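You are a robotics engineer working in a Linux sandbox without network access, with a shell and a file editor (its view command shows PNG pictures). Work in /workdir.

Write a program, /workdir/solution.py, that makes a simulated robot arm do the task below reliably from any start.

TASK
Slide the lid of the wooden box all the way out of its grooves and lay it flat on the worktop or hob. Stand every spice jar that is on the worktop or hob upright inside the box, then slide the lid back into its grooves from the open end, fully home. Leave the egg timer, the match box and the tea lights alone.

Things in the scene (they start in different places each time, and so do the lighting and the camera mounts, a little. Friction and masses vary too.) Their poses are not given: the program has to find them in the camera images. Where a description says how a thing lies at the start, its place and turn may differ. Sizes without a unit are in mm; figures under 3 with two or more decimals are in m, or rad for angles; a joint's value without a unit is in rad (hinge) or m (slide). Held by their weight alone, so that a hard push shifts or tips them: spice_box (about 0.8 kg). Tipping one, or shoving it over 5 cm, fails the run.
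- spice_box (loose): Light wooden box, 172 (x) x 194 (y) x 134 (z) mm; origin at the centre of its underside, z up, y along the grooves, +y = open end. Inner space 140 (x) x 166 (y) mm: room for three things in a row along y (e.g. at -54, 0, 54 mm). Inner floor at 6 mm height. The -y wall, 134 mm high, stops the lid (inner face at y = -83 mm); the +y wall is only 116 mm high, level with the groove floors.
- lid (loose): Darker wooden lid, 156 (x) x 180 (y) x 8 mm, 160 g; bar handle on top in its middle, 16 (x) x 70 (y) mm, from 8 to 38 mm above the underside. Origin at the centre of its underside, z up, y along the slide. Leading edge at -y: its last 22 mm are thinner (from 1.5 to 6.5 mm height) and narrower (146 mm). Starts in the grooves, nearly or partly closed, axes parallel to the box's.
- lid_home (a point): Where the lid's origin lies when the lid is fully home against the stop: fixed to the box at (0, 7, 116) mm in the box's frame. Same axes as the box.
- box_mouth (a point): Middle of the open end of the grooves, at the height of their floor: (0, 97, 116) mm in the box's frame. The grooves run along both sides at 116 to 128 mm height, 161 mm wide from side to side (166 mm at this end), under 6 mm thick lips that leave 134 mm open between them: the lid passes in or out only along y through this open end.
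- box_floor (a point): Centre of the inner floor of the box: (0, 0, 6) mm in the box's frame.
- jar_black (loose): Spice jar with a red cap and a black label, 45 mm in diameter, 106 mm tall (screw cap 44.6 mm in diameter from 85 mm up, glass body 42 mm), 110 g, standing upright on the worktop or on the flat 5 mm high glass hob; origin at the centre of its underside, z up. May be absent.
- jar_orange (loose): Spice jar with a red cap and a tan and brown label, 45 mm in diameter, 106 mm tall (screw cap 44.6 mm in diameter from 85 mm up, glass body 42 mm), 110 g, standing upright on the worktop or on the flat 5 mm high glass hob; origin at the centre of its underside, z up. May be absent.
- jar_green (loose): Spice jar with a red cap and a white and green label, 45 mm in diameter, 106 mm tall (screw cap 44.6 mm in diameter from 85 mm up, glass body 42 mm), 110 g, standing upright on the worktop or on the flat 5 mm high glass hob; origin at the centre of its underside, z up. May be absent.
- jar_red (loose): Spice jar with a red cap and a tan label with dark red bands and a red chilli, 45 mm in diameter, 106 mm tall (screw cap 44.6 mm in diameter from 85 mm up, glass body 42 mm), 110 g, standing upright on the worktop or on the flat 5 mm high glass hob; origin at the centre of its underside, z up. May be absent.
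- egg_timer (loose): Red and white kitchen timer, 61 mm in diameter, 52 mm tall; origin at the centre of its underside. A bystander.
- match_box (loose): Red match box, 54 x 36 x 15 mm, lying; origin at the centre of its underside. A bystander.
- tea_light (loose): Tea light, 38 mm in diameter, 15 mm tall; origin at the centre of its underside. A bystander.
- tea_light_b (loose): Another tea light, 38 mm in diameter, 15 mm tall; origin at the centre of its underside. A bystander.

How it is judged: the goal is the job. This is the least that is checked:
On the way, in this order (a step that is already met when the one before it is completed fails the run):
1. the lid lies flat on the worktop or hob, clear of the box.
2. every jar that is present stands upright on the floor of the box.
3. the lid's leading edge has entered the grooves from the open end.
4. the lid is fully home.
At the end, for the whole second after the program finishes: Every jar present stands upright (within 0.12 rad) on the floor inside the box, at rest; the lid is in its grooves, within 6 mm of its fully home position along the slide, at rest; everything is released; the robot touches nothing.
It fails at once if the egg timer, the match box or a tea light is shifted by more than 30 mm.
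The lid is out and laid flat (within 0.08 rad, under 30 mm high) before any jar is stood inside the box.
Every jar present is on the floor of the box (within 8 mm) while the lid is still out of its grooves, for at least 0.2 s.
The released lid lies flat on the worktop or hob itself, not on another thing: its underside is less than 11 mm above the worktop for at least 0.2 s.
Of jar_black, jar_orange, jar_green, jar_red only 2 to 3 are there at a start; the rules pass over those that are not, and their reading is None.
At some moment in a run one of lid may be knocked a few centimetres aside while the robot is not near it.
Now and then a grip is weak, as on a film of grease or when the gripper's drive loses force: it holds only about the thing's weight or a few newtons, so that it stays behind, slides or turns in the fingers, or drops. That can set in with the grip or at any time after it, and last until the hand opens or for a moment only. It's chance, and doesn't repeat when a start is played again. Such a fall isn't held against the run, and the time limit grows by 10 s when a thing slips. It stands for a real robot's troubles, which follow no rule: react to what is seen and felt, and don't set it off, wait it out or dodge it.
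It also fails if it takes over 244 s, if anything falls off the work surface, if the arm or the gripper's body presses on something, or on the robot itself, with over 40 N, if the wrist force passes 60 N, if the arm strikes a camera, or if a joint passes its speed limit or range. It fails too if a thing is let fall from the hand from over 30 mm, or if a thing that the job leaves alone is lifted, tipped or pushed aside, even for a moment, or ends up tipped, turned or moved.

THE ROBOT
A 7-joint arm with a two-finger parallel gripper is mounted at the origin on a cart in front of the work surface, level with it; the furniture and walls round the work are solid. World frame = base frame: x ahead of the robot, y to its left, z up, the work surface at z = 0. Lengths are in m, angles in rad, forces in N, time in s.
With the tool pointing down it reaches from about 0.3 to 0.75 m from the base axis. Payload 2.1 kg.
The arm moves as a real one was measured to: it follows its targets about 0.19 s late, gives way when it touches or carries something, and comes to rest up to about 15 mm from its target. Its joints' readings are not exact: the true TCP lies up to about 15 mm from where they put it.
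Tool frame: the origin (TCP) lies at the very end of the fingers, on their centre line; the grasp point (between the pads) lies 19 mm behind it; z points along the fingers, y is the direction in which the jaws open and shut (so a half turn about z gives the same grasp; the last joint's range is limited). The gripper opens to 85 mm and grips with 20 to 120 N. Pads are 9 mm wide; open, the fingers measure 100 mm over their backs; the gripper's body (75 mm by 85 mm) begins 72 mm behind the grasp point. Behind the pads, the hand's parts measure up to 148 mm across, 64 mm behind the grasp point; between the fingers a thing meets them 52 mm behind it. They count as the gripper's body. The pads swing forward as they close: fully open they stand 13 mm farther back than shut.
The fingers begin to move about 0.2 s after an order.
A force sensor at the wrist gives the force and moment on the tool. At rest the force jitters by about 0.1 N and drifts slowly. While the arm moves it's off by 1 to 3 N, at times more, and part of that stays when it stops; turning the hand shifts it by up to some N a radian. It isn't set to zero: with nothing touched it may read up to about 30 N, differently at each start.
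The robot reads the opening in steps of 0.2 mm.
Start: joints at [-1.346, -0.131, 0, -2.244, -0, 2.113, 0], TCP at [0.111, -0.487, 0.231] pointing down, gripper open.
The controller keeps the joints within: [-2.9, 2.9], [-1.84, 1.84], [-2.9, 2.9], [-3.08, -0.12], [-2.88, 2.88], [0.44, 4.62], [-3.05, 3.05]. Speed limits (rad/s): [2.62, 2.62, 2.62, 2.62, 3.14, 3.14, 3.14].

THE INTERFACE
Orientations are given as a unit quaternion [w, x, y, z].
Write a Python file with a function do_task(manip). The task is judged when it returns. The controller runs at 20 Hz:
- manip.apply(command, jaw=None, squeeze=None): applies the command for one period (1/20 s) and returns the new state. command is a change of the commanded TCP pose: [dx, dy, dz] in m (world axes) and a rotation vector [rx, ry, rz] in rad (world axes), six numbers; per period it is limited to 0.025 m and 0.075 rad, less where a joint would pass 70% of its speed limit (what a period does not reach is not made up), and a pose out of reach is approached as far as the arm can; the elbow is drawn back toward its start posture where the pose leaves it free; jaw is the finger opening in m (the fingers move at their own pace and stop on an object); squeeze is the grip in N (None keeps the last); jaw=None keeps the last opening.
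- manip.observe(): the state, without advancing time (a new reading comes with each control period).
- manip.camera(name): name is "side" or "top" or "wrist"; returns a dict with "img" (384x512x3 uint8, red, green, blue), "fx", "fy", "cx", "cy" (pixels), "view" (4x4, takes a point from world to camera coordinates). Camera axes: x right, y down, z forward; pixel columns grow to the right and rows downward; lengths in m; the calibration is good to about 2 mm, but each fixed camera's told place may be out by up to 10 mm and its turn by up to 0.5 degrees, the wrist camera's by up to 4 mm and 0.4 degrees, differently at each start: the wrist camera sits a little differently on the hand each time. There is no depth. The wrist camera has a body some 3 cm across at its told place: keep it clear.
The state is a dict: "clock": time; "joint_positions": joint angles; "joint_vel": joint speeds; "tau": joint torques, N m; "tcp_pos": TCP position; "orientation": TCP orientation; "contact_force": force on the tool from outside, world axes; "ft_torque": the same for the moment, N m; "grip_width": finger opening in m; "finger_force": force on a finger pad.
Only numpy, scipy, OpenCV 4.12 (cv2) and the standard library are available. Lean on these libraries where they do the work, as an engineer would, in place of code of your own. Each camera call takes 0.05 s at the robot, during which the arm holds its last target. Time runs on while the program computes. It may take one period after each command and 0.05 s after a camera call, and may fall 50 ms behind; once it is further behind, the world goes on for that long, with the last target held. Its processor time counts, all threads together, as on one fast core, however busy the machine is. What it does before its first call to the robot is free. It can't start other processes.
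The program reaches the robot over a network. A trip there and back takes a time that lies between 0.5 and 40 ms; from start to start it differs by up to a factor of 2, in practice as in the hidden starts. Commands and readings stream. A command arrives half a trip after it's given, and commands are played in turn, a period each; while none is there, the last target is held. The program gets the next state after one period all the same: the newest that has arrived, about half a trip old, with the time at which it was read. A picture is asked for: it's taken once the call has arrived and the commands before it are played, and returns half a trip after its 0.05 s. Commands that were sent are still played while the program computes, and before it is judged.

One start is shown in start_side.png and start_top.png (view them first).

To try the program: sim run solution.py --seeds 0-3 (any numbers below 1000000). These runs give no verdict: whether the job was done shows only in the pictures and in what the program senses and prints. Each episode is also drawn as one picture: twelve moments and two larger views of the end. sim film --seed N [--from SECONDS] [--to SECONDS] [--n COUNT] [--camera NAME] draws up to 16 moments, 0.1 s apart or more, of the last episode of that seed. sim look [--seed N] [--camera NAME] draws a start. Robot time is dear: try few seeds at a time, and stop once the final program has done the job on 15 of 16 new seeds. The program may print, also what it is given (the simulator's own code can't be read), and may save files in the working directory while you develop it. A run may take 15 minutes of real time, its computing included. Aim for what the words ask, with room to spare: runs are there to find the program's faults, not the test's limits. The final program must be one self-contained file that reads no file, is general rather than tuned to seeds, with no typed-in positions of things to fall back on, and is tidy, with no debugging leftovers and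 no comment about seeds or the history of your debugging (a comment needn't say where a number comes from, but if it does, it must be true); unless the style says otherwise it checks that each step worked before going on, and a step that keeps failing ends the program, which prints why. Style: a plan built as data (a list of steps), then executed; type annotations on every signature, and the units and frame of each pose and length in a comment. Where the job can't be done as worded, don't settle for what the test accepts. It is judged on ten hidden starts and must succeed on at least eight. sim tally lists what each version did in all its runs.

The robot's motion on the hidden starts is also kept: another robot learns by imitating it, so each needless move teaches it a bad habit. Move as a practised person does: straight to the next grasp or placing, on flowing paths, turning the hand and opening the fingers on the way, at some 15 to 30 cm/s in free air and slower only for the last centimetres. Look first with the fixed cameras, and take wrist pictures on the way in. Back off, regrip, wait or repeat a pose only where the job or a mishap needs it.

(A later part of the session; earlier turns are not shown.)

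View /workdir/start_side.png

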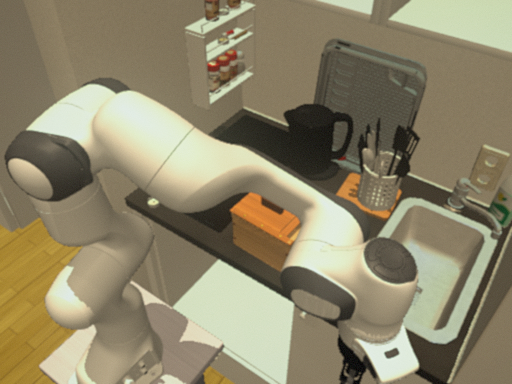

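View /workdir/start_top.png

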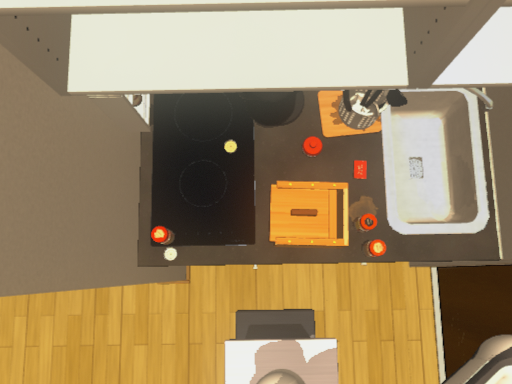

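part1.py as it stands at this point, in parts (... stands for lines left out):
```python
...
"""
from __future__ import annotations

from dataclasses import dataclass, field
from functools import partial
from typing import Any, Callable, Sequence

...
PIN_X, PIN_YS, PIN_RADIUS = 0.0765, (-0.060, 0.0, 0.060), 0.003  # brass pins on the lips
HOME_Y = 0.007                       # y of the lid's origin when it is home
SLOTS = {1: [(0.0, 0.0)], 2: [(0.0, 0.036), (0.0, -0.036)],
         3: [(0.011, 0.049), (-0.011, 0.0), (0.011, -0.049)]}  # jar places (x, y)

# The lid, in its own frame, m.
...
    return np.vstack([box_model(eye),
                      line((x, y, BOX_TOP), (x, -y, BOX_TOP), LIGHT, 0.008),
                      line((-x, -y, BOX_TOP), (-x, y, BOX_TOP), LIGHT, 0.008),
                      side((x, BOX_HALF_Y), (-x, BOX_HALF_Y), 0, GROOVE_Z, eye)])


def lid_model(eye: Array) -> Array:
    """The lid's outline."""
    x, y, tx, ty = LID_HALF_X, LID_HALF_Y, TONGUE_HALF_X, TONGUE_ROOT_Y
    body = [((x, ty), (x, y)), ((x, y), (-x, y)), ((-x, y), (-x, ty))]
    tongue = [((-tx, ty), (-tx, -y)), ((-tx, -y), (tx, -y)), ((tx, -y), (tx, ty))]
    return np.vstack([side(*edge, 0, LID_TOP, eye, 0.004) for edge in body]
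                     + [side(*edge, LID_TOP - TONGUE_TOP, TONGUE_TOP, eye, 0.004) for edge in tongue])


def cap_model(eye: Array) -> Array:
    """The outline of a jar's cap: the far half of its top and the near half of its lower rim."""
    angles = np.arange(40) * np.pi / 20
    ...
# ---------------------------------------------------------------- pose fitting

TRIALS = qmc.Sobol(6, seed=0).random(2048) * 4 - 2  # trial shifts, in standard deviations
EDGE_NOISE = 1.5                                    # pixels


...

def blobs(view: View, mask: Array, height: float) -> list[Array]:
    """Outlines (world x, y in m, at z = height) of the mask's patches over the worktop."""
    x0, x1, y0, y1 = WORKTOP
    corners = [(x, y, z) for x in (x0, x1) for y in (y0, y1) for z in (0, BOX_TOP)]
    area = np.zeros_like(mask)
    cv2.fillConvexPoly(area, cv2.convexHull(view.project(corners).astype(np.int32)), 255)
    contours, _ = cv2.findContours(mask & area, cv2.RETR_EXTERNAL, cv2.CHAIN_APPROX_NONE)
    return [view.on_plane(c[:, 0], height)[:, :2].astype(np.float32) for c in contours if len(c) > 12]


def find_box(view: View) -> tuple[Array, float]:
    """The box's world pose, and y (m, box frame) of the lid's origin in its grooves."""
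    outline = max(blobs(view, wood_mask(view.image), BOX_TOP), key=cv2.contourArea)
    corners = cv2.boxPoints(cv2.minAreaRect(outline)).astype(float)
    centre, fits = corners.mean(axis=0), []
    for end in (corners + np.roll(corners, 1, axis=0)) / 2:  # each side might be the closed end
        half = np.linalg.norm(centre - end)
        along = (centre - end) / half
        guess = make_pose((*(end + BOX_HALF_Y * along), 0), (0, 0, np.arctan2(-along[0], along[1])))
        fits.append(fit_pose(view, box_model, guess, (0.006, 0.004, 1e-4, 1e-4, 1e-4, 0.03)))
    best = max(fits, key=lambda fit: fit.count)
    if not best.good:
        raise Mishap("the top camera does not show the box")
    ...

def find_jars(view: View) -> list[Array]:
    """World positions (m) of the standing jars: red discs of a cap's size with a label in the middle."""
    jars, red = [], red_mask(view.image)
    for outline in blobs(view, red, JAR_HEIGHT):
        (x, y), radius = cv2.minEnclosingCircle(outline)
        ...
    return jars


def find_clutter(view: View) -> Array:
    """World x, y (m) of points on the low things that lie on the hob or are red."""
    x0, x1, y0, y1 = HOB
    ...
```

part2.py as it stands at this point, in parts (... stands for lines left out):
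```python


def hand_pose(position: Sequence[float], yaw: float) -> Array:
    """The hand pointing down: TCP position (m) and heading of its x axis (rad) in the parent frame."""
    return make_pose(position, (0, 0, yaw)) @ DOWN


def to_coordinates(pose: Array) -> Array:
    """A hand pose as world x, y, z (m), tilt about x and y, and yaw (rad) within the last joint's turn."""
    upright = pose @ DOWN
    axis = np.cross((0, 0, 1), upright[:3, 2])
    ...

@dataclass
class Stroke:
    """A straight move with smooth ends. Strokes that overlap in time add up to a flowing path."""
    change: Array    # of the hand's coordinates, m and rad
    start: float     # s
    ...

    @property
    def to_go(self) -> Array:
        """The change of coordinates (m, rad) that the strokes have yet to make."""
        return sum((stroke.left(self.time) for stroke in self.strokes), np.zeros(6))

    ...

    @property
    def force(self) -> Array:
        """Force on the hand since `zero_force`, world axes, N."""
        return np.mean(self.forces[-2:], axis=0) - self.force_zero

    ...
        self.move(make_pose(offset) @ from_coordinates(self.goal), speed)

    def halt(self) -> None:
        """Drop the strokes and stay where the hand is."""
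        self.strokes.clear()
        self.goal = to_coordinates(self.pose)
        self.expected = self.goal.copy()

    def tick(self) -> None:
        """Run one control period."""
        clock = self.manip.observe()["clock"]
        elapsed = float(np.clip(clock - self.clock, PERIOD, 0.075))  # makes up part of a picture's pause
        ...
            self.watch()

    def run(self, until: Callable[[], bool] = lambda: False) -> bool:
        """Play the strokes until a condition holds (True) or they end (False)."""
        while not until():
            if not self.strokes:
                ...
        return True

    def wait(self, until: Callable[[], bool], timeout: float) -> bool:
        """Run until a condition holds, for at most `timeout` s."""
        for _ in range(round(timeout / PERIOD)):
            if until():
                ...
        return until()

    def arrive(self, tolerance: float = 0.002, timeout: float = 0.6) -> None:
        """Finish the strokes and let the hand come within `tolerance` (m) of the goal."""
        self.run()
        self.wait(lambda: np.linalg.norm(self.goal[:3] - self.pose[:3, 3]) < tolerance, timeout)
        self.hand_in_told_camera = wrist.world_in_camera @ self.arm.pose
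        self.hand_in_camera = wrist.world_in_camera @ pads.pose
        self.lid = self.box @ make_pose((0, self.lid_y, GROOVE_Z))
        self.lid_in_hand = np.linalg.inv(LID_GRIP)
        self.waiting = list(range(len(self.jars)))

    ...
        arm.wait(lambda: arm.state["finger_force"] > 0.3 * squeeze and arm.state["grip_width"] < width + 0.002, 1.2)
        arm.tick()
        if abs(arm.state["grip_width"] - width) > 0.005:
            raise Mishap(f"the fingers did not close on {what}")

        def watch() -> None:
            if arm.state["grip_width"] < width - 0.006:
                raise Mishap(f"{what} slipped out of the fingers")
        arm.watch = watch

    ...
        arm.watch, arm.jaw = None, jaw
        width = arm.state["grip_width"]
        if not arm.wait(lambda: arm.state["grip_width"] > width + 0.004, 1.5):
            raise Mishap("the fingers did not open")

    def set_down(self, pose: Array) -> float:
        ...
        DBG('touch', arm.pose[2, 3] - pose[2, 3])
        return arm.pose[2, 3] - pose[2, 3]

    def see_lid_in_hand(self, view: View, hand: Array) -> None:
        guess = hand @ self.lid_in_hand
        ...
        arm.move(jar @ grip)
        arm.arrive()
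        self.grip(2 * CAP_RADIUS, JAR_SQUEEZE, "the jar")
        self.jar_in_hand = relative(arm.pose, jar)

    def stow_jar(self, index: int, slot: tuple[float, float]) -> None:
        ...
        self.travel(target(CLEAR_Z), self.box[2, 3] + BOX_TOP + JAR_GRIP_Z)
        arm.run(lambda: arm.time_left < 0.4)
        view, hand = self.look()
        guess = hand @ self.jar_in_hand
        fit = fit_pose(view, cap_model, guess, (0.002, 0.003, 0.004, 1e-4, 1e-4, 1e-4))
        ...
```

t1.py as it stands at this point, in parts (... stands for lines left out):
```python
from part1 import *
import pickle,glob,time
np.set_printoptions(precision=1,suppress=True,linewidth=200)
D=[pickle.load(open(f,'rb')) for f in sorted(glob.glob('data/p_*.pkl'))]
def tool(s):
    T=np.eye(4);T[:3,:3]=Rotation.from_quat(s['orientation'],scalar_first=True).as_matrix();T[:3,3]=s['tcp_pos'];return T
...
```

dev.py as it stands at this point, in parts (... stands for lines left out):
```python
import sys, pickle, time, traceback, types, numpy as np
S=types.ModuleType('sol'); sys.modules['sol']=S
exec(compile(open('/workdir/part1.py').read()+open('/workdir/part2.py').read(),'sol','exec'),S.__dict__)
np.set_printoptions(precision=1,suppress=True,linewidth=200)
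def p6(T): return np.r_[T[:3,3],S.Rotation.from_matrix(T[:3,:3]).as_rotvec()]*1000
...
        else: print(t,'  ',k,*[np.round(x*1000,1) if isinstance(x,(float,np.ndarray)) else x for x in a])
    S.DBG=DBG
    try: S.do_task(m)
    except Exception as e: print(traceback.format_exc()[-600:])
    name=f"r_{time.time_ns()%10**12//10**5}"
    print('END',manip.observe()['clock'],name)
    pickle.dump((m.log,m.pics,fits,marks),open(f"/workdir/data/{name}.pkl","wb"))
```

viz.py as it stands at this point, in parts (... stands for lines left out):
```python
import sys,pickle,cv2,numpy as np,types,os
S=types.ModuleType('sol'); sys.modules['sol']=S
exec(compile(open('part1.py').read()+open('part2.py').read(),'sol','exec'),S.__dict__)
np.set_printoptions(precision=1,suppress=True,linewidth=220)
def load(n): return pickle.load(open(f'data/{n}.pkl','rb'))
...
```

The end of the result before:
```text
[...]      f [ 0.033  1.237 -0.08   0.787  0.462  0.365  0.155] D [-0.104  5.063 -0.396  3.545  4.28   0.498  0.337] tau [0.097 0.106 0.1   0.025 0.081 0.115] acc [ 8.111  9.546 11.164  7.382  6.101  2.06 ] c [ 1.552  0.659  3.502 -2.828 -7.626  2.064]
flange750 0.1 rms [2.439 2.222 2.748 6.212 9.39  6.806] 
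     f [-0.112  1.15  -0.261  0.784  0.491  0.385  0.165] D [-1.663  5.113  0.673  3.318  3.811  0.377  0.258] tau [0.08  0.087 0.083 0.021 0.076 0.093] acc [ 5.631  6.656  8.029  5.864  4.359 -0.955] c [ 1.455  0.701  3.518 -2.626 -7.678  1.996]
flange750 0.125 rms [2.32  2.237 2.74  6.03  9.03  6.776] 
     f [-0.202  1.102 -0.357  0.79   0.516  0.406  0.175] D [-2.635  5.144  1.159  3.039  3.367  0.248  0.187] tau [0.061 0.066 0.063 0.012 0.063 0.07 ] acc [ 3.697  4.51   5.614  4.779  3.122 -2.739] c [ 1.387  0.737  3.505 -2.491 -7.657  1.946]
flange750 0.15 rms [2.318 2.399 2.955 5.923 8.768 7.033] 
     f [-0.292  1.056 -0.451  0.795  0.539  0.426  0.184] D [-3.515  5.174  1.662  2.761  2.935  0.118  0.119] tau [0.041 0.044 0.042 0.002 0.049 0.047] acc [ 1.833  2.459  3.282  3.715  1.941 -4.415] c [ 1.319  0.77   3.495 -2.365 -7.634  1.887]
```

```bash
cd /workdir; python3 - <<'E'
s=open('part1.py').read()
a=s.index('    jars, red = [], red_mask');b=s.index('def find_clutter')
s=s[:a]+'''    x0, x1, y0, y1 = WORKTOP
    scale = view.intrinsics[0, 0] / np.linalg.norm(view.eye - ((x0 + x1) / 2, 0, JAR_HEIGHT))  # pixels per m
    radii = np.hypot(*np.mgrid[-14:15, -14:15]) / scale
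    bands = [((0.0, 0.009), -1.0), ((0.015, 0.021), 1.0), ((0.028, 0.034), -0.7)]  # label, rim, surroundings
    rings = [((radii >= low) & (radii < high), weight) for (low, high), weight in bands]
    score = cv2.filter2D(red_mask(view.image) / 255, -1, sum(weight * ring / ring.sum() for ring, weight in rings))
    peaks = np.argwhere((score > 0.5) & (score == cv2.dilate(score, np.ones((9, 9)))))
    jars: list[Array] = []
    for x, y, _ in view.on_plane(peaks[:, ::-1], JAR_HEIGHT):
        if x0 < x < x1 and y0 < y < y1 and all(np.hypot(x - jar[0], y - jar[1]) > 0.03 for jar in jars):
            guess = make_pose((x, y, HOB_TOP if x > HOB[0] and y > HOB[2] else 0.0))
            fit = fit_pose(view, cap_model, guess, (0.002, 0.002, FIXED, FIXED, FIXED, FIXED))
            DBG('topjar', score[tuple(view.project((x, y, JAR_HEIGHT)).round().astype(int)[::-1])], fit.support)
            if fit.good:
                jars.append(fit.pose[:3, 3])
    return jars


'''+s[b:]
s=s.replace("EDGE_NOISE = 1.5 ","FIXED = 1e-4                                        # standard deviation of what is known\nEDGE_NOISE = 1.5 ").replace("1e-4, 1e-4, 1e-4, 0.03","FIXED, FIXED, FIXED, 0.03")
s=s.replace('''                      side((x, BOX_HALF_Y), (-x, BOX_HALF_Y), 0, GROOVE_Z, eye)])
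''','''                      side((x, BOX_HALF_Y), (-x, BOX_HALF_Y), 0, GROOVE_Z, eye)])


def mouth_model(eye: Array) -> Array:
    """The open end of the box, finely sampled for a close view."""
    near, far = BOX_HALF_Y - 0.002, BOX_HALF_Y - 0.03
    edges = [line((x, a, BOX_TOP), (x, b, BOX_TOP), colour, 0.0015) for x, a, b, colour in (
        (BOX_HALF_X, far, near, WOOD), (-BOX_HALF_X, near, far, WOOD),
        (LIP_X, INNER_Y, far, LIGHT), (-LIP_X, far, INNER_Y, LIGHT))]
    return np.vstack([*edges, PINS,
                      line((-0.06, INNER_Y, GROOVE_Z), (0.06, INNER_Y, GROOVE_Z), LIGHT),
                      line((0.06, BOX_HALF_Y, GROOVE_Z), (-0.06, BOX_HALF_Y, GROOVE_Z), LIGHT)])
''')
open('part1.py','w').write(s)
E
cat > part2.py <<'E'


# ---------------------------------------------------------------- the arm

PERIOD = 0.05                        # s
FAST, SLOW = 0.26, 0.03              # m/s in free air, and where a touch is due
TURN_RATE = 1.25                     # rad/s
LAG = 0.18                           # s by which the arm follows its target
DOWN = make_pose(rotvec=(np.pi, 0, 0))

# Modified Denavit-Hartenberg parameters of the joints: a (m), d (m), alpha (rad).
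LINKS = [make_pose((a, 0, 0), (alpha, 0, 0)) @ make_pose((0, 0, d)) for a, d, alpha in (
    (0, 0.333, 0), (0, 0, -np.pi / 2), (0, 0.316, np.pi / 2), (0.0825, 0, np.pi / 2),
    (-0.0825, 0.384, -np.pi / 2), (0, 0, np.pi / 2), (0.088, 0, np.pi / 2))]
FLANGE = 0.19                        # m behind the TCP
# A model of the arm's give, fitted to its recorded motion.
JOINT_FRICTION = np.array([0.4, 0.8, 0.2, 0.47, 0.45, 0.37, 0.15])  # N m
JOINT_STIFFNESS = np.diag([40.0, 30, 50, 25, 35, 25, 10])           # N m/rad
FLANGE_STIFFNESS = np.diag([400.0, 400, 400, 15, 15, 15])           # N/m, N m/rad


def jacobians(joints: Array, points: Sequence[Array]) -> list[Array]:
    """For each world point (m) on the hand, its 6x7 Jacobian at those joint angles (rad)."""
    turns = np.tile(np.eye(4), (7, 1, 1))
    turns[:, :3, :3] = Rotation.from_euler("z", np.reshape(joints, (7, 1))).as_matrix()
    frames = np.array(list(accumulate(LINKS @ turns, np.matmul)))
    axes, origins = frames[:, :3, 2], frames[:, :3, 3]
    return [np.hstack([np.cross(axes, point - origins), axes]).T for point in points]


def hand_pose(position: Sequence[float], yaw: float) -> Array:
    """The hand pointing down: TCP position (m) and heading of its x axis (rad) in the parent frame."""
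    return make_pose(position, (0, 0, yaw)) @ DOWN


def to_coordinates(pose: Array) -> Array:
    """A hand pose as world x, y, z (m), tilt about x and y, and yaw (rad) within the last joint's turn."""
    upright = pose @ DOWN
    tilt = np.array([-upright[1, 2], upright[0, 2], 0]) / np.sinc(tilt_of(upright) / np.pi)
    bearing = np.arctan2(pose[1, 3], pose[0, 3])
    yaw = yaw_of(make_pose(rotvec=-tilt) @ upright)
    return np.array([*pose[:3, 3], *tilt[:2], bearing + (yaw - bearing + np.pi) % (2 * np.pi) - np.pi])


def from_coordinates(coordinates: Array) -> Array:
    """The inverse of `to_coordinates`."""
    return make_pose(coordinates[:3], (*coordinates[3:5], 0)) @ hand_pose((0, 0, 0), coordinates[5])


@dataclass
class Stroke:
    """A straight move with smooth ends. Strokes that overlap in time add up to a flowing path."""
    change: Array    # of the hand's coordinates, m and rad
    start: float     # s
    cruise: float    # s that it would take at full speed throughout
    ramp: float      # s to gather or lose that speed

    @property
    def end(self) -> float:
        return self.start + self.cruise + self.ramp

    def left(self, time: float) -> Array:
        """The change that is still to come at that time (s)."""
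        u = np.maximum(np.array([time - self.start, time - self.start - self.cruise]) / self.ramp, 0)
        area = np.where(u < 1, u ** 3 - u ** 4 / 2, u - 0.5) * self.ramp
        return self.change * (1 - (area[0] - area[1]) / self.cruise)


class Arm:
    """Plays strokes, making up for the joints' friction and steering out the error that remains."""

    def __init__(self, manip: Any) -> None:
        self.manip = manip
        self.state = manip.observe()
        self.skew = np.eye(4)                    # the true hand in the reported hand's frame
        self.pose = self.read_pose()             # the hand in the world, m
        self.goal = to_coordinates(self.pose)    # where the strokes end
        self.strokes: list[Stroke] = []
        self.time = 0.0                          # s along the strokes
        self.history = deque([(self.state["clock"], self.goal.copy())], maxlen=12)  # path so far
        self.aim = self.goal.copy()              # the path plus the trim
        self.command = self.goal.copy()          # the aim plus the allowance for friction
        self.trim = np.zeros(6)
        self.drag = np.zeros(7)                  # -1..1: the way each joint last moved
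        self.jaw, self.squeeze = 0.085, 40.0     # m, N
        self.forces = deque([np.array(self.state["contact_force"])], maxlen=5)
        self.force_zero = self.forces[0].copy()
        self.watch: Callable[[], None] | None = None  # a check made in every period

    def read_pose(self) -> Array:
        """The hand in the world (m), from the newest state."""
        turn = Rotation.from_quat(self.state["orientation"], scalar_first=True)
        return make_pose(self.state["tcp_pos"], turn.as_rotvec()) @ self.skew

    def correct_skew(self, turn: Array) -> None:
        """Learn that the hand is turned by `turn` (a pose in its own frame) from where it was thought."""
        change = to_coordinates(self.pose @ turn) - to_coordinates(self.pose)
        self.skew = self.skew @ turn
        self.pose = self.read_pose()
        for coordinates in (self.goal, self.aim, self.command, *(point for _, point in self.history)):
            coordinates += change

    @property
    def to_go(self) -> Array:
        """The change of coordinates (m, rad) that the strokes have yet to make."""
        return sum((stroke.left(self.time) for stroke in self.strokes), np.zeros(6))

    @property
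    def time_left(self) -> float:
        return max((stroke.end - self.time for stroke in self.strokes), default=0.0)

    @property
    def error(self) -> Array:
        """From the hand to the goal, in coordinates (m, rad)."""
        return self.goal - to_coordinates(self.pose)

    @property
    def force(self) -> Array:
        """Force on the hand since `zero_force`, world axes, N."""
        return np.mean(list(self.forces)[-2:], axis=0) - self.force_zero

    def zero_force(self) -> None:
        self.force_zero = np.mean(self.forces, axis=0)

    def move(self, pose: Array, speed: float = FAST) -> None:
        """Add a stroke from the present goal to a world pose (m), at a speed in m/s."""
        change = to_coordinates(pose) - self.goal
        cruise = max(np.linalg.norm(change[:3]) / speed, np.linalg.norm(change[3:]) / TURN_RATE)
        ramp = float(np.clip(np.sqrt(cruise * speed / 0.6), 0.15, 0.15 + speed))
        self.strokes.append(Stroke(change, self.time, max(cruise, ramp), ramp))
        self.goal = self.goal + change

    def shift(self, offset: Sequence[float], speed: float = FAST) -> None:
        """Add a stroke by a world offset (m), at a speed in m/s."""
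        self.move(make_pose(offset) @ from_coordinates(self.goal), speed)

    def halt(self) -> None:
        """Drop the strokes and stay where the hand is."""
        self.strokes.clear()
        self.goal = to_coordinates(self.pose)
        self.history = deque([(self.history[-1][0], self.goal.copy())], maxlen=12)

    def tick(self) -> None:
        """Run one control period."""
        clock = self.manip.observe()["clock"]
        self.time += float(np.clip(clock - self.history[-1][0], PERIOD, 0.07))  # makes up part of a pause
        self.strokes = [stroke for stroke in self.strokes if stroke.end > self.time]
        point = self.goal - self.to_go
        self.history.append((clock, point))

        clocks, points = zip(*self.history)
        expected = [np.interp(self.state["clock"] - LAG - PERIOD / 2, clocks, axis) for axis in np.transpose(points)]
        error = expected - to_coordinates(self.pose)
        speed = np.linalg.norm((points[-1] - points[max(len(points) - 6, 0)]) * (1, 1, 1, 0.2, 0.2, 0.2)) / (5 * PERIOD)
        gain = 2.5 / (1 + (speed / 0.1) ** 2)  # 1/s: at speed the error is mostly one of timing
        limit = np.array([0.012, 0.012, 0.012, 0.04, 0.04, 0.04])
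        self.trim = np.clip(self.trim + gain * PERIOD * error, -limit, limit)

        tcp = self.pose[:3, 3]
        at_tcp, at_flange = jacobians(self.state["joint_positions"], [tcp, tcp - FLANGE * self.pose[:3, 2]])
        joint_steps = np.linalg.lstsq(at_tcp, point + self.trim - self.aim, rcond=None)[0]
        self.drag = np.clip(self.drag + joint_steps / 0.003, -1, 1)
        self.aim = point + self.trim
        stiffness = JOINT_STIFFNESS + at_flange.T @ FLANGE_STIFFNESS @ at_flange
        step = self.aim + at_tcp @ np.linalg.solve(stiffness, 0.8 * JOINT_FRICTION * self.drag) - self.command

        step /= max(1.0, np.linalg.norm(step[:3]) / 0.02, np.linalg.norm(step[3:]) / 0.072)
        turn = from_coordinates(self.command + step)[:3, :3] @ from_coordinates(self.command)[:3, :3].T
        self.command = self.command + step
        self.state = self.manip.apply([*step[:3], *Rotation.from_matrix(turn).as_rotvec()],
                                      jaw=self.jaw, squeeze=self.squeeze)
        self.pose = self.read_pose()
        self.forces.append(np.array(self.state["contact_force"]))
        if self.watch:
            self.watch()

    def run(self, until: Callable[[], bool] = lambda: False) -> bool:
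        """Play the strokes until a condition holds (True) or they end (False)."""
        while not until():
            if not self.strokes:
                return False
            self.tick()
        return True

    def wait(self, until: Callable[[], bool], timeout: float) -> bool:
        """Run until a condition holds, for at most `timeout` s."""
        for _ in range(round(timeout / PERIOD)):
            if until():
                return True
            self.tick()
        return until()

    def arrive(self, tolerance: float, timeout: float = 0.8) -> None:
        """Finish the strokes and let the hand come within `tolerance` (m) of the goal."""
        self.run()
        self.wait(lambda: np.linalg.norm(self.error[:3]) < tolerance, timeout)
E
cat > part3.py <<'E'


# ---------------------------------------------------------------- the job

LID_GRIP = hand_pose((0, 0, LID_TOP + 0.005), np.pi / 2)  # the hand in the lid's frame, camera over the leading edge
JAR_GRIP_Z = 0.073                   # m, the TCP above the jar's underside
LID_JAW, JAR_JAW, RELEASE_JAW = 0.045, 0.068, 0.058  # finger openings, m
LID_SQUEEZE, JAR_SQUEEZE = 60.0, 45.0  # N
SLIDE_Z = GROOVE_Z + 0.002           # m, box frame: the lid's underside when it is midway in the grooves
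MOUTH_Y = BOX_HALF_Y + LID_HALF_Y    # m, box frame: the lid's origin when its leading edge is at the mouth
OUT_Y = MOUTH_Y + 0.013              # m, box frame: and when it is just clear
CLEAR_Z = BOX_TOP + 0.022            # m, box frame: safe height for passing over the box and the jars


def gap_to_rectangle(points: Array, pose: Array, half: Sequence[float]) -> Array:
    """Distances (m) from world x, y points to a level rectangle with that world pose and half sizes (m)."""
    local = (points[..., :2] - pose[:2, 3]) @ pose[:2, :2]
    return np.linalg.norm(np.maximum(np.abs(local) - half, 0), axis=-1)


def levelled(pose: Array, pivot: Sequence[float] = (0, 0, 0)) -> Array:
    """The world pose turned level about a point (m) of its own frame."""
    return make_pose(transform(pose, pivot), (0, 0, yaw_of(pose))) @ make_pose(np.negative(pivot))


def raised(pose: Array, height: float) -> Array:
    """The world pose moved up by `height` (m)."""
    return make_pose((0, 0, height)) @ pose


def block(half_x: float, half_y: float, top: float) -> Array:
    """Corners (m) of a block that stands on its frame's origin."""
    return np.array(list(product((-half_x, half_x), (-half_y, half_y), (0, top))))


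class Job:
    """What is known of the scene (world poses, m), and the actions that the plan is made of."""

    def __init__(self, manip: Any) -> None:
        self.manip = manip
        top, wrist = to_view(manip.camera("top")), to_view(manip.camera("wrist"))
        self.box_from_top, lid_y = find_box(top)
        self.box = self.box_from_top
        self.lid = self.box @ make_pose((0, lid_y, GROOVE_Z))
        self.lid_in_hand = np.linalg.inv(LID_GRIP)
        self.lid_lost = False
        self.jars = sorted(find_jars(top), key=lambda jar: -jar[1])  # positions as the top camera has them
        self.stowed: dict[int, tuple[float, float]] = {}             # jar's index: its place in the box
        self.clutter = find_clutter(top)
        self.top_offset = np.zeros(3)                                # from the top camera's world to the arm's
        self.skew_known = False
        self.arm = Arm(manip)
        pads = fit_pose(wrist, pads_model, self.arm.pose, (0.003, 0.003, 0.003, FIXED, FIXED, FIXED))
        self.hand_in_told_camera = wrist.world_in_camera @ self.arm.pose
        self.hand_in_camera = wrist.world_in_camera @ (pads.pose if pads.good else self.arm.pose)

    # ---- looking

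    def look(self) -> tuple[View, Array]:
        """A wrist picture, and the hand's world pose (m) when it was taken."""
        view = to_view(self.manip.camera("wrist"))
        hand = relative(view.world_in_camera, self.hand_in_told_camera) @ self.arm.skew
        view.world_in_camera = self.hand_in_camera @ np.linalg.inv(hand)
        half = self.arm.state["grip_width"] / 2
        finger = [(0.007, half - 0.002, 0), (0.007, half + 0.009, 0), (0.013, half + 0.02, -0.045),
                  (0.009, half - 0.002, -0.06), (0.015, half + 0.02, -0.065)]
        links = [(0.017, half, -0.06), (0.017, half + 0.03, -0.058), (0.02, 0.0, -0.085), (0.02, 0.075, -0.08)]
        for part, sign in product((finger, links), (1, -1)):  # tool frame, m: (half width, y, z)
            view.cover(transform(hand, [(side_x, sign * y, z) for x, y, z in part for side_x in (x, -x)]))
        view.hidden[-35:] = 1
        return view, hand

    def see_box(self, view: View, model: Model, sigma: Sequence[float]) -> bool:
        """Update the box's pose from a wrist picture."""
        fit = fit_pose(view, model, self.box, sigma)
        DBG('box', view, model, fit, self.box)
        if fit.good:
            self.box = levelled(fit.pose, (0, BOX_HALF_Y if model is mouth_model else 0, BOX_TOP))
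        return fit.good

    def learn_skew(self, view: View, hand: Array, sigma: Sequence[float]) -> None:
        """The box is level and heads as the top camera saw it: what differs is the hand's own error."""
        fit = fit_pose(view, box_model, self.box, sigma)
        DBG('box', view, box_model, fit, self.box)
        if not fit.good:
            raise Mishap("the wrist camera does not show the box")
        turn = np.eye(4)
        turn[:3, :3] = hand[:3, :3].T @ self.box_from_top[:3, :3] @ fit.pose[:3, :3].T @ hand[:3, :3]
        self.arm.correct_skew(turn)
        self.box = hand @ turn @ relative(hand, fit.pose)
        view.world_in_camera = self.hand_in_camera @ np.linalg.inv(hand @ turn)
        self.top_offset = self.box[:3, 3] - self.box_from_top[:3, 3]
        DBG('skew', Rotation.from_matrix(self.arm.skew[:3, :3]).as_rotvec(), self.top_offset)

    def see_lid_in_grooves(self, view: View, guesses: Sequence[float], spread: float) -> bool:
        """Find how far out the lid is; guesses and spread are of its y in the box's frame, m."""
        view.cover(transform(self.box, block(0.1, BOX_HALF_Y - 0.008, 0) + (0, 0, GROOVE_Z + LID_TOP)))
        fits = []
        for y in guesses:
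            droop = 0.004 / max(MOUTH_Y - y - 0.022, 0.02) if y > BOX_HALF_Y else 0.0
            guess = self.box @ make_pose((0, BOX_HALF_Y, GROOVE_Z), (-droop, 0, 0)) @ make_pose((0, y - BOX_HALF_Y, 0))
            fits.append(fit_pose(view, lid_model, guess, (0.002, spread, 0.0003 + 0.03 * droop, FIXED + 0.4 * droop, FIXED, 0.005)))
            DBG('lid', view, lid_model, fits[-1], guess, relative(self.box, fits[-1].pose))
        best = max(fits, key=lambda fit: fit.support * fit.good)
        if best.good:
            self.lid = best.pose
        return best.good

    def see_loose_lid(self, view: View, sigma: Sequence[float]) -> bool:
        """Update the pose of the lid where it lies."""
        view.cover(transform(self.box, block(BOX_HALF_X + 0.003, BOX_HALF_Y + 0.002, BOX_TOP)))
        fit = fit_pose(view, lid_model, self.lid, sigma)
        DBG('lid', view, lid_model, fit, self.lid)
        if fit.good:
            self.lid = fit.pose if tilt_of(fit.pose) > 0.02 else levelled(fit.pose)
        return fit.good

    def see_lid_in_hand(self, view: View, hand: Array) -> None:
        """Measure how the lid sits in the fingers."""
        guess = hand @ self.lid_in_hand
        fit = fit_pose(view, lid_model, guess, (0.002, 0.01, 0.004, 0.03, 0.005, 0.02))
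        DBG('lid_in_hand', view, lid_model, fit, guess, relative(self.box, fit.pose))
        if not fit.good:
            raise Mishap("the lid is not where the fingers took it")
        self.lid_in_hand = relative(hand, fit.pose)

    def lid_in_box(self) -> Array:
        """The lid's origin in the box's frame, m."""
        return relative(self.box, self.lid)[:3, 3]

    def lid_is_in_grooves(self) -> bool:
        _, y, z = self.lid_in_box()
        return bool(y < MOUTH_Y - 0.02 and z > GROOVE_Z - 0.03)

    def lid_is_laid(self) -> bool:
        return False

    # ---- the hand

    def grip(self, width: float, squeeze: float, what: str) -> None:
        """Close on a thing of that width (m) with a force in N, and watch it from then on."""
        arm = self.arm
        arm.jaw, arm.squeeze = 0.0, squeeze
        arm.wait(lambda: arm.state["finger_force"] > 5 and arm.state["grip_width"] < width + 0.001, 1.0)
        arm.tick()
        if abs(arm.state["grip_width"] - width) > 0.006:
            raise Mishap(f"the fingers did not close on {what}")

        def watch() -> None:
            if arm.state["grip_width"] < width - 0.007:
                raise Mishap(f"{what} slipped out of the fingers")
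        arm.watch = watch

    def release(self, jaw: float) -> None:
        """Open the fingers to `jaw` (m)."""
        arm = self.arm
        arm.watch, arm.jaw = None, jaw
        if not arm.wait(lambda: arm.state["finger_force"] < 1 and arm.state["grip_width"] > jaw - 0.015, 1.5):
            raise Mishap("the fingers did not open")

    def travel(self, hover: Array, clear: float) -> None:
        """Rise, and start across to a world pose (m) as the TCP nears world height `clear` (m)."""
        arm = self.arm
        if arm.goal[2] < clear:
            arm.shift((0, 0, hover[2, 3] - arm.goal[2]))
            arm.run(lambda: arm.goal[2] - arm.to_go[2] > clear - 0.015)
        arm.move(hover)

    def set_down(self, pose: Array) -> float:
        """Lower the hand toward a world pose (m) until its load rests; returns how far above it (m) that is."""
        arm = self.arm
        arm.zero_force()
        arm.move(raised(pose, 0.012), 0.18)
        if not arm.run(lambda: arm.time_left < 0.12 or arm.force[2] > 6) or arm.force[2] <= 6:
            arm.shift((0, 0, -0.03), SLOW)
            arm.run(lambda: arm.force[2] > 6 or arm.pose[2, 3] < pose[2, 3] + 0.012)
            if not arm.run(lambda: arm.force[2] > 3):
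                raise Mishap("nothing was felt underneath")
        arm.halt()
        DBG('touch', arm.pose[2, 3] - pose[2, 3])
        return float(arm.pose[2, 3] - pose[2, 3])

    # ---- the lid

    def hand_for_lid(self, y: float) -> Array:
        """The hand's world pose that holds the lid in line with the grooves, at y (m, box frame)."""
        return self.box @ make_pose((0, y, SLIDE_Z)) @ np.linalg.inv(self.lid_in_hand)

    def reach_for_lid(self) -> None:
        """Come down around the handle, finding the lid on the way in."""
        arm = self.arm
        if self.lid_is_in_grooves():
            self.travel(raised(self.lid @ LID_GRIP, 0.11), self.box[2, 3] + CLEAR_Z + 0.02)
            arm.jaw = LID_JAW
            for sigma, due in (((0.012, 0.012, 0.008, 0.015, 0.015, 0.025), lambda: arm.time_left < 0.2),
                               ((0.003, 0.003, 0.003, 0.008, 0.008, 0.008), lambda: arm.to_go[2] > -0.085)):
                arm.run(due)
                view, hand = self.look()
                y = self.lid_in_box()[1]
                self.learn_skew(view, hand, sigma)
                if not self.see_lid_in_grooves(view, [y], 0.012):
                    self.lid = self.box @ make_pose((0, y, GROOVE_Z))
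                arm.move(self.lid @ LID_GRIP, 0.13)
        else:
            self.travel(raised(self.lid @ LID_GRIP, 0.16), self.box[2, 3] + BOX_TOP)
            arm.jaw = LID_JAW
            for sigma, due in (((0.025, 0.025, 0.002, 0.01, 0.01, 0.12), lambda: arm.time_left < 0.2),
                               ((0.003, 0.003, 0.002, 0.015, 0.015, 0.02), lambda: arm.to_go[2] > -0.07)):
                arm.run(due)
                if not self.see_loose_lid(self.look()[0], sigma):
                    raise Mishap("the lid is not where it was left")
                arm.move(self.lid @ LID_GRIP, 0.18)
        arm.arrive(0.0025)

    def grip_lid(self) -> None:
        self.grip(HANDLE_WIDTH, LID_SQUEEZE, "the lid")
        _, along, height = relative(self.lid, self.arm.pose)[:3, 3]
        self.lid_in_hand = np.linalg.inv(make_pose((0, along, height - LID_GRIP[2, 3])) @ LID_GRIP)

    def slide(self, y: float, speed: float, limit: float) -> bool:
        """Slide the lid toward y (m, box frame) at a speed in m/s, yielding to the grooves' sides.

        Returns as the stroke nears its end (True), or once it is resisted with `limit` N (False).
        """
        arm, axes = self.arm, self.box[:3, :3]
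        distance = y - relative(self.box, from_coordinates(arm.goal) @ self.lid_in_hand)[1, 3]
        arm.shift(axes[:, 1] * distance, speed)
        ramp = arm.strokes[-1].ramp
        while arm.time_left > ramp * 0.7:
            arm.tick()
            self.lid = arm.pose @ self.lid_in_hand
            force = arm.force @ axes
            if -np.sign(distance) * force[1] > limit:
                arm.halt()
                return False
            excess = np.clip(force - np.clip(force, -1.5, 1.5), -4, 4) * (1, 0, 1)
            arm.goal[:3] += axes @ excess * 0.003 * PERIOD
        return True

    def slide_lid_out(self) -> None:
        arm = self.arm
        arm.zero_force()
        arm.force_zero[2] -= 1.6
        arm.shift((0, 0, 0.002), SLOW)
        if not self.slide(OUT_Y, 0.13, 12):
            raise Mishap("the lid jams")
        arm.arrive(0.006)
        view, hand = self.look()
        self.see_lid_in_hand(view, hand)
        self.see_box(view, mouth_model, (0.004, 0.006, 0.002, FIXED, FIXED, 0.015))
        self.lid = hand @ self.lid_in_hand

    def resting_place(self) -> Array:
        """A world pose (m) for the lid, flat on the hob, near where it is and clear of everything."""
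        jars = np.array(self.jars)[:, :2] + self.top_offset[:2]
        rim = transform(self.box, [(x, BOX_HALF_Y, 0) for x in np.linspace(-BOX_HALF_X, BOX_HALF_X, 9)])
        things = np.vstack([jars, rim[:, :2], self.clutter + self.top_offset[:2]])
        room = np.repeat([CAP_RADIUS + 0.03, 0.03, 0.035], [len(jars), len(rim), len(self.clutter)])
        x0, x1, y0, y1 = HOB
        spots = np.mgrid[x0 + 0.06:x1 - 0.14:0.01, y0 + 0.04:y1 - 0.12:0.005].reshape(2, -1).T + self.top_offset[:2]
        choices = []
        for yaw in (yaw_of(self.lid), yaw_of(self.lid) / 2, 0.0):
            gaps = gap_to_rectangle(things - spots[:, None], make_pose(rotvec=(0, 0, yaw)), (LID_HALF_X, LID_HALF_Y))
            cost = (10 * np.maximum(room - gaps, 0).max(axis=1) + np.linalg.norm(spots - self.lid[:2, 3], axis=1)
                    + 0.1 * abs(yaw - yaw_of(self.lid)))
            choices.append((cost.min(), *spots[cost.argmin()], yaw))
        _, x, y, yaw = min(choices)
        DBG('park', np.array(min(choices)))
        return make_pose((x, y, self.top_offset[2] + HOB_TOP), (0, 0, yaw))

    def lay_lid_down(self) -> None:
        arm = self.arm
        target = self.resting_place() @ np.linalg.inv(self.lid_in_hand)
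        arm.move(raised(target, arm.goal[2] - target[2, 3]), 0.2)
        arm.run(lambda: np.linalg.norm(arm.to_go[:2]) < 0.02)
        self.set_down(target)
        self.lid = levelled(arm.pose @ self.lid_in_hand)
        self.release(LID_JAW)

    def offer_lid(self) -> None:
        arm = self.arm
        arm.shift((0, 0, self.hand_for_lid(OUT_Y)[2, 3] - arm.goal[2]), 0.2)
        arm.run(lambda: arm.to_go[2] < 0.07)
        arm.move(self.hand_for_lid(OUT_Y + 0.004), 0.15)
        for _ in range(4):
            arm.arrive(0.003)
            view, hand = self.look()
            self.see_lid_in_hand(view, hand)
            self.see_box(view, mouth_model, (0.004, 0.004, 0.002, FIXED, FIXED, 0.015))
            arm.move(self.hand_for_lid(OUT_Y - 0.004), 0.05)
            break
        arm.arrive(0.0012)

    def slide_lid_home(self) -> None:
        arm = self.arm
        arm.zero_force()
        ok = self.slide(MOUTH_Y - 0.035, 0.04, 4)
        DBG('entered', ok, self.lid_in_box())
        ok = ok and self.slide(HOME_Y + 0.015, 0.12, 5) and self.slide(HOME_Y - 0.02, 0.025, 3.5)
        DBG('stop', ok, self.lid_in_box())
        self.release(LID_JAW)

    def withdraw(self) -> None:
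        self.arm.shift((0, 0, 0.11))
        self.arm.arrive(0.01)
        view, _ = self.look()
        self.see_box(view, box_model, (0.005, 0.008, 0.003, 0.01, 0.01, 0.02))
        self.see_lid_in_grooves(view, [HOME_Y], 0.008)

    # ---- the jars

    def jar_yaw(self, index: int) -> float:
        """The hand's heading (rad) for a jar: near the box's, with room beside the wall, box and other jars."""
        standing = [jar + self.top_offset for jar in self.jars]
        others = [jar for i, jar in enumerate(standing) if i != index and i not in self.stowed]
        preferred = yaw_of(self.box) + np.pi / 2

        def cost(yaw: float) -> float:
            hand = hand_pose(standing[index], yaw)
            fingers = transform(hand, list(product((-0.01, 0.01), (-0.052, -0.035, 0.035, 0.052), [0])))
            bulk = transform(hand, [(0.04, 0.085, 0), (0.085, 0.04, 0), (0.02, 0.072, 0), (0.02, -0.072, 0)])
            gaps = [gap_to_rectangle(fingers, self.box, (BOX_HALF_X, BOX_HALF_Y)).min(),
                    WALL_Y + self.top_offset[1] - bulk[:, 1].max()]
            gaps += [np.linalg.norm(fingers[:, :2] - other[:2], axis=1).min() - CAP_RADIUS for other in others]
            return abs(yaw - preferred) + 100 * max(0.02 - min(gaps), 0)
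        return min(preferred + np.linspace(-1.8, 1.0, 29), key=cost)

    def grasp_jar(self, index: int) -> None:
        arm = self.arm
        jar, grip = make_pose(self.jars[index] + self.top_offset), hand_pose((0, 0, JAR_GRIP_Z), self.jar_yaw(index))
        self.travel(raised(jar @ grip, 0.11), self.box[2, 3] + BOX_TOP)
        arm.jaw = JAR_JAW
        for spread, due in ((0.008, lambda: arm.time_left < 0.2), (0.003, lambda: arm.to_go[2] > -0.05)):
            arm.run(due)
            view, _ = self.look()
            fit = fit_pose(view, cap_model, jar, (spread, spread, 0.003, FIXED, FIXED, FIXED))
            DBG('jar', view, cap_model, fit, jar)
            if not fit.good:
                raise Mishap("the jar is not where it was seen")
            jar = make_pose(fit.pose[:3, 3])
            arm.move(jar @ grip, 0.15)
        arm.arrive(0.003)
        self.grip(2 * CAP_RADIUS, JAR_SQUEEZE, "the jar")
        self.jar_in_hand = relative(arm.pose, jar)

    def stow_jar(self, index: int, slot: tuple[float, float]) -> None:
        arm = self.arm
        self.stowed[index] = slot

        def target(z: float) -> Array:
            return self.box @ hand_pose((*slot, z + JAR_GRIP_Z), np.pi / 2)
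        self.travel(target(CLEAR_Z), self.box[2, 3] + BOX_TOP + JAR_GRIP_Z)
        arm.run(lambda: arm.time_left < 0.1)
        view, hand = self.look()
        guess = hand @ self.jar_in_hand
        fit = fit_pose(view, cap_model, guess, (0.002, 0.003, 0.004, FIXED, FIXED, FIXED))
        DBG('jar_in_hand', view, cap_model, fit, guess)
        view.cover(transform(guess, block(0.024, 0.024, JAR_HEIGHT)))
        self.see_box(view, open_box_model, (0.005, 0.008, 0.003, 0.005, 0.005, 0.02))
        arm.move(target(CLEAR_Z))
        self.set_down(target(BOX_FLOOR))
        self.release(RELEASE_JAW)


def DBG(*a): pass


def do_task(manip: Any) -> None:
    job = Job(manip)
    plan = [job.reach_for_lid, job.grip_lid, job.slide_lid_out, job.lay_lid_down]
    for i, slot in enumerate(SLOTS[len(job.jars)]):
        plan += [partial(job.grasp_jar, i), partial(job.stow_jar, i, slot)]
    plan += [job.reach_for_lid, job.grip_lid, job.offer_lid, job.slide_lid_home, job.withdraw]
    for step in plan:
        DBG('step', getattr(step, 'func', step).__name__, job)
        step()
E
sed -i 's/^from dataclasses import dataclass, field/from collections import deque\nfrom dataclasses import dataclass/; s/^from functools import partial/from functools import partial\nfrom itertools import accumulate, product/; s/(0.011, 0.049), (-0.011, 0.0), (0.011, -0.049)/(0.01, 0.05), (-0.01, 0.0), (0.01, -0.05)/' part1.py
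sed -i "s#open('/workdir/part2.py').read()#open('/workdir/part2.py').read()+open('/workdir/part3.py').read()#; s/except Exception as e/except BaseException as e/; s/print('END',manip.observe()\['clock'\],name)/print('END',m.log[-1][0]['clock'],name)/" dev.py
sed -i "s#open('part2.py').read()#open('part2.py').read()+open('part3.py').read()#" viz.py
cat > t1.py <<'E'
from viz import *
import glob
D=[pickle.load(open(f,'rb')) for f in sorted(glob.glob('data/p_*.pkl'))]
for i,d in enumerate(D):
    r=[];S.DBG=lambda k,*a:r.append([round(float(x),2) for x in a])
    print(i,len(S.find_jars(S.to_view(d['top']))),r)
E
python3 t1.py;  sim run dev.py --seeds 0,2
```

```text
0 3 [[1.0, 1.0], [1.0, 1.0], [0.92, 1.0]]
1 3 [[0.89, 0.97], [1.0, 1.0], [0.98, 1.0]]
2 2 [[1.0, 0.95], [1.0, 1.0]]
3 2 [[1.0, 1.0], [0.92, 0.9]]
4 2 [[1.0, 1.0], [0.91, 1.0]]
5 2 [[0.83, 0.95], [0.92, 1.0]]
6 2 [[0.98, 0.88], [0.97, 1.0]]
7 2 [[0.99, 1.0], [0.97, 1.0]]
8 3 [[1.0, 1.0], [0.91, 1.0], [0.98, 1.0]]
9 3 [[0.86, 1.0], [0.96, 1.0], [0.82, 1.0]]
10 2 [[1.0, 0.97], [0.95, 1.0]]
11 3 [[1.0, 1.0], [1.0, 1.0], [1.0, 1.0]]
12 3 [[0.99, 1.0], [1.0, 1.0], [0.92, 1.0]]
13 3 [[0.94, 0.97], [0.98, 1.0], [0.99, 0.85]]
14 2 [[0.92, 1.0], [0.98, 1.0]]
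15 2 [[0.98, 0.97], [1.0, 0.9]]
16 2 [[0.99, 0.95], [0.92, 0.75]]
17 3 [[0.99, 0.95], [0.99, 1.0], [0.91, 1.0]]
18 2 [[1.0, 1.0], [0.91, 1.0]]
19 2 [[0.98, 1.0], [1.0, 1.0]]
20 2 [[1.0, 1.0], [1.0, 1.0]]
21 3 [[0.89, 1.0], [0.99, 1.0], [0.95, 1.0]]
22 2 [[1.0, 1.0], [0.9, 1.0]]
23 3 [[0.98, 0.93], [1.0, 1.0], [0.89, 1.0]]
seed 0: ran (43.97 s, 0.12 s of it while the program computed)
  peaks (forces smoothed over 0.04 s; joint_speed as a share of its limit): {'wrist_N': 7.85, 'joint_speed': 0.23}
  printed:
    0.11    topjar 1000.0 1000.0
    0.11    topjar 1000.0 1000.0
    0.11    topjar 918.9 1000.0
    0.11 == reach_for_lid
    2.66    box [ 499.2 -127.8    6.9  -15.7   -8.8 -168.5] d [  5.7 -10.5   6.9 -14.7 -10.3  32.9] 0.79 132
    2.66    skew [12.7 12.1 33.1] [ 0.5 -8.3  6.1]
    2.66    lid [ 507.2  -71.1  122.1   -0.    -0.  -201.1] d [ 0.  -2.5 -0.  -0.  -0.   0.2] 0.72 13 [  0.   54.8 116.   -0.   -0.    0.2]
    3.01    box [ 496.8 -124.3    5.4   -1.4   -1.3 -201.3] d [ 0.5  0.6 -0.7 -1.2 -1.4  0.1] 0.82 83
    3.01    skew [14.1 13.3 33.2] [ 0.8 -7.5  5.3]
    3.01    lid [ 507.7  -69.5  121.3   -0.    -0.  -200.2] d [ 0.   0.8 -0.   0.  -0.   1.1] 0.86 36 [  0.   55.6 116.    0.   -0.    1.1]
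    3.81 == grip_lid
    4.31 == slide_lid_out
    5.76    lid_in_hand [ 535.6   69.7  126.8   -4.6  -11.2 -201.3] d [ 0.5  2.7  0.9 -4.2 -0.1 -2.4] 1.0 91 [ -0.5 197.5 121.5  -3.4 -11.6   0.1]
    5.76    box [ 498.7 -117.1    4.7   -0.    -0.  -193.1] d [ 0.8  7.1 -0.5 -0.   0.   8.2] 0.61 46
    5.76 == lay_lid_down
    5.76    park [  32.8  535.8  102.5 -201.2]
    7.51    touch -0.3
    7.86 == grasp_jar
    9.62    jar [473.6 299.8   8.6   0.    0.    0. ] d [ 1.6  4.6 -1.7  0.   0.   0. ] 1.0 40
    10.22    jar [473.  300.3   8.    0.   -0.   -0. ] d [-0.6  0.6 -0.6  0.  -0.  -0. ] 1.0 40
    11.22 == stow_jar
    13.72    jar_in_hand [506.6 -47.9 166.9  13.5   4.5  -8.9] d [ 1.6  1.1  0.9 -0.   0.  -0. ] 1.0 12
    13.72    box [ 497.  -123.2    5.3   -0.7    0.8 -196.7] d [-0.5 -6.3  0.6 -0.8  0.8 -3.6] 0.68 94
    15.72    touch -7.9
    15.97 == grasp_jar
    18.12    jar [589.6 298.3  10.3  -0.   -0.   -0. ] d [ 0.7  3.9  0.1 -0.  -0.  -0. ] 0.93 37
    18.73    jar [588.9 298.3  10.4  -0.   -0.    0. ] d [-0.6  0.   0.1 -0.  -0.   0. ] 0.88 35
    19.68 == stow_jar
    22.38    jar_in_hand [ 485.9 -105.5  166.1   16.8    9.2  -13.3] d [ 2.8  0.8  0.7 -0.   0.  -0. ] 1.0 13
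    22.38    box [ 496.3 -124.3    5.5   -0.9   -0.1 -197. ] d [-0.6 -1.4  0.2 -0.9 -0.2 -0.2] 0.75 156
    24.27    touch -4.6
    24.52 == grasp_jar
    25.82    jar [ 469.6 -277.8    3.6    0.    -0.    -0. ] d [-1.7  0.4 -1.6  0.  -0.  -0. ] 1.0 40
    26.43    jar [ 469.4 -276.5    2.4    0.     0.    -0. ] d [-0.2  1.3 -1.2  0.   0.  -0. ] 0.97 39
    27.43 == stow_jar
    28.93    jar_in_hand [ 494.9 -188.9  164.8    7.2  -10.     6.8] d [ 0.  0.  0. -0. -0.  0.] 0.0 0
    28.93    box [ 494.4 -126.     6.3   -3.8   -0.3 -194.3] d [-1.5 -2.1  0.8 -3.8 -0.6  2.7] 0.67 91
    30.98    touch -7.6
    31.23 == reach_for_lid
    33.03    lid [ 540.8   99.4   10.5    2.3   -3.  -203.5] d [ 3.2 -2.5  0.6  2.6 -2.7 -3.1] 1.0 130
    33.74    lid [ 540.8  100.8   10.4    8.2   -3.5 -202.5] d [-0.4  1.4 -0.1  8.5 -2.7  1.1] 1.0 131
    34.34 == grip_lid
    34.84 == offer_lid
    36.64    lid_in_hand [ 529.4   74.9  122.6   10.3   10.4 -186.4] d [ 0.5  2.   1.1 12.3 -0.2  8.2] 0.99 90 [ -4.4 203.4 116.3   9.2  11.3   7.8]
    36.64    box [ 498.3 -120.1    4.7    0.    -0.  -191.8] d [ 2.7  6.  -1.6  0.  -0.   2.4] 0.6 37
    37.44 == slide_lid_home
    38.64    entered True [  0.7 158.  118.1]
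    41.34    stop True [ -0.9  -6.5 118.5]
    41.69 == withdraw
    42.59    box [ 493.4 -131.9    4.6   -3.7    0.7 -198.3] d [ -2.6 -12.5  -0.1  -3.8   0.3  -6.5] 0.39 64
    42.59    lid [ 498.4 -119.3  120.7   -0.    -0.  -191.6] d [ 0.  -6.1 -0.  -0.  -0.   0.3] 0.27 4 [  0.    0.9 116.   -0.   -0.    0.3]
    END 42.5417 r_6631675
seed 2: ran (35.63 s, 0.14 s of it while the program computed)
  peaks (forces smoothed over 0.04 s; joint_speed as a share of its limit): {'wrist_N': 9.48, 'joint_speed': 0.29}
  printed:
    0.19    topjar 1000.0 950.0
    0.19    topjar 1000.0 1000.0
    0.19 == reach_for_lid
    2.74    box [ 504.5 -118.2    6.8  -16.2    1.7 -143.5] d [  0.3 -12.6   6.8 -16.3   0.3  28.2] 0.91 156
    2.74    skew [ 2.7 15.8 28.3] [-2.2 -9.3  6.3]
    2.74    lid [ 512.   -70.3  122.3   -0.    -0.  -171.6] d [ 0.  -3.3 -0.  -0.  -0.   0.1] 0.93 14 [  0.   45.4 116.   -0.   -0.    0.1]
    3.09    box [ 504.  -115.2    4.7   -2.6   -1.6 -174.5] d [-0.2 -0.2 -1.6 -2.5 -1.8 -2.9] 0.75 89
    3.09    skew [ 4.6 18.3 25.5] [-2.5 -8.9  4.5]
    3.09    lid [ 512.   -68.3  120.5   -0.    -0.  -170.9] d [ 0.1  1.6 -0.   0.  -0.   0.8] 0.84 32 [  0.1  47.1 116.    0.   -0.    0.8]
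    3.89 == grip_lid
    4.39 == slide_lid_out
    5.94    lid_in_hand [ 537.5   82.8  126.5   -0.   -11.3 -173.3] d [ 0.   2.2  1.8  0.1  0.1 -3.8] 1.0 91 [ -0.6 200.3 122.    0.9 -11.2  -1.6]
    5.94    box [ 505.2 -110.3    3.8   -0.    -0.  -174.8] d [ 0.5  4.5 -0.8  0.  -0.  -3.1] 0.68 47
    5.94 == lay_lid_down
    5.94    park [  23.8  532.5  106.1 -173.3]
    7.64    touch 0.4
    7.99 == grasp_jar
    9.85    jar [598.7 333.3   9.2  -0.   -0.    0. ] d [ 3.6  3.4 -0.3 -0.  -0.   0. ] 0.97 39
    10.45    jar [597.2 331.6  10.6  -0.   -0.    0. ] d [-1.5 -1.7  1.3 -0.  -0.   0. ] 0.97 39
    11.4 == stow_jar
    14.05    jar_in_hand [509.2 -65.7 164.7  13.4  10.  378.2] d [ 1.  -1.   1.4  0.   0.  -0. ] 1.0 17
    14.05    box [ 504.  -114.3    5.4   -0.3   -0.4 -170.8] d [-0.5 -4.1  1.6 -0.2 -0.5  3.9] 0.85 145
    16.0    touch -3.9
    16.25 == grasp_jar
    17.8    jar [ 416.8 -290.6    3.3    0.     0.    -0. ] d [-3.  -0.1 -1.3  0.   0.  -0. ] 0.9 36
    18.41    jar [ 416.8 -289.1    2.     0.     0.     0. ] d [-0.1  1.5 -1.3  0.   0.   0. ] 1.0 40
    19.41 == stow_jar
    21.11    jar_in_hand [ 484.9 -161.1  165.4   -2.   -12.5   11. ] d [ 0.  0.  0. -0.  0.  0.] 0.0 0
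    21.11    box [ 502.3 -115.1    5.4   -3.5   -0.5 -170.5] d [-1.4 -1.1  0.  -3.4 -0.8  0.4] 0.87 127
    23.06    touch -7.1
    23.31 == reach_for_lid
    25.01    lid [ 538.4  104.4   10.     0.4   -1.9 -177.9] d [ 3.3 -1.3  0.1  0.6 -1.8 -5.9] 1.0 132
    25.71    lid [ 538.2  104.9    9.5   11.    -3.5 -176. ] d [-0.3  0.5 -0.5 11.3 -2.5  2. ] 1.0 132
    26.31 == grip_lid
    26.81 == offer_lid
    28.27    lid_in_hand [ 534.4   86.6  121.   -24.5    4.3 -174.5] d [ -0.4   1.4  -3.7 -22.9   0.1  -3.3] 1.0 93 [ -2.5 203.8 115.6 -24.7   2.2  -4.1]
    28.27    box [ 505.3 -110.6    3.7    0.    -0.  -172.7] d [ 2.2  4.5 -1.7  0.  -0.  -2.2] 0.65 39
    29.37 == slide_lid_home
    30.57    entered True [ -0.5 159.  118.5]
    33.02    stop False [ -0.9   2.1 118.5]
    33.37 == withdraw
    34.27    box [ 502.1 -119.3    5.4    1.9   -3.7 -175.9] d [-1.7 -9.1  1.7  2.2 -3.5 -3.2] 0.79 143
    34.27    lid [ 502.9 -112.   121.4   -0.    -0.  -175.4] d [ 0.   0.6  0.   0.  -0.   0.5] 0.9 18 [  0.    7.6 116.    0.   -0.    0.5]
    END 34.2167 r_6495760
seed 0 drawn, picture: /workdir/pics/film_30_0.png
seed 2 drawn, picture: /workdir/pics/film_30_2.png
2 run
```

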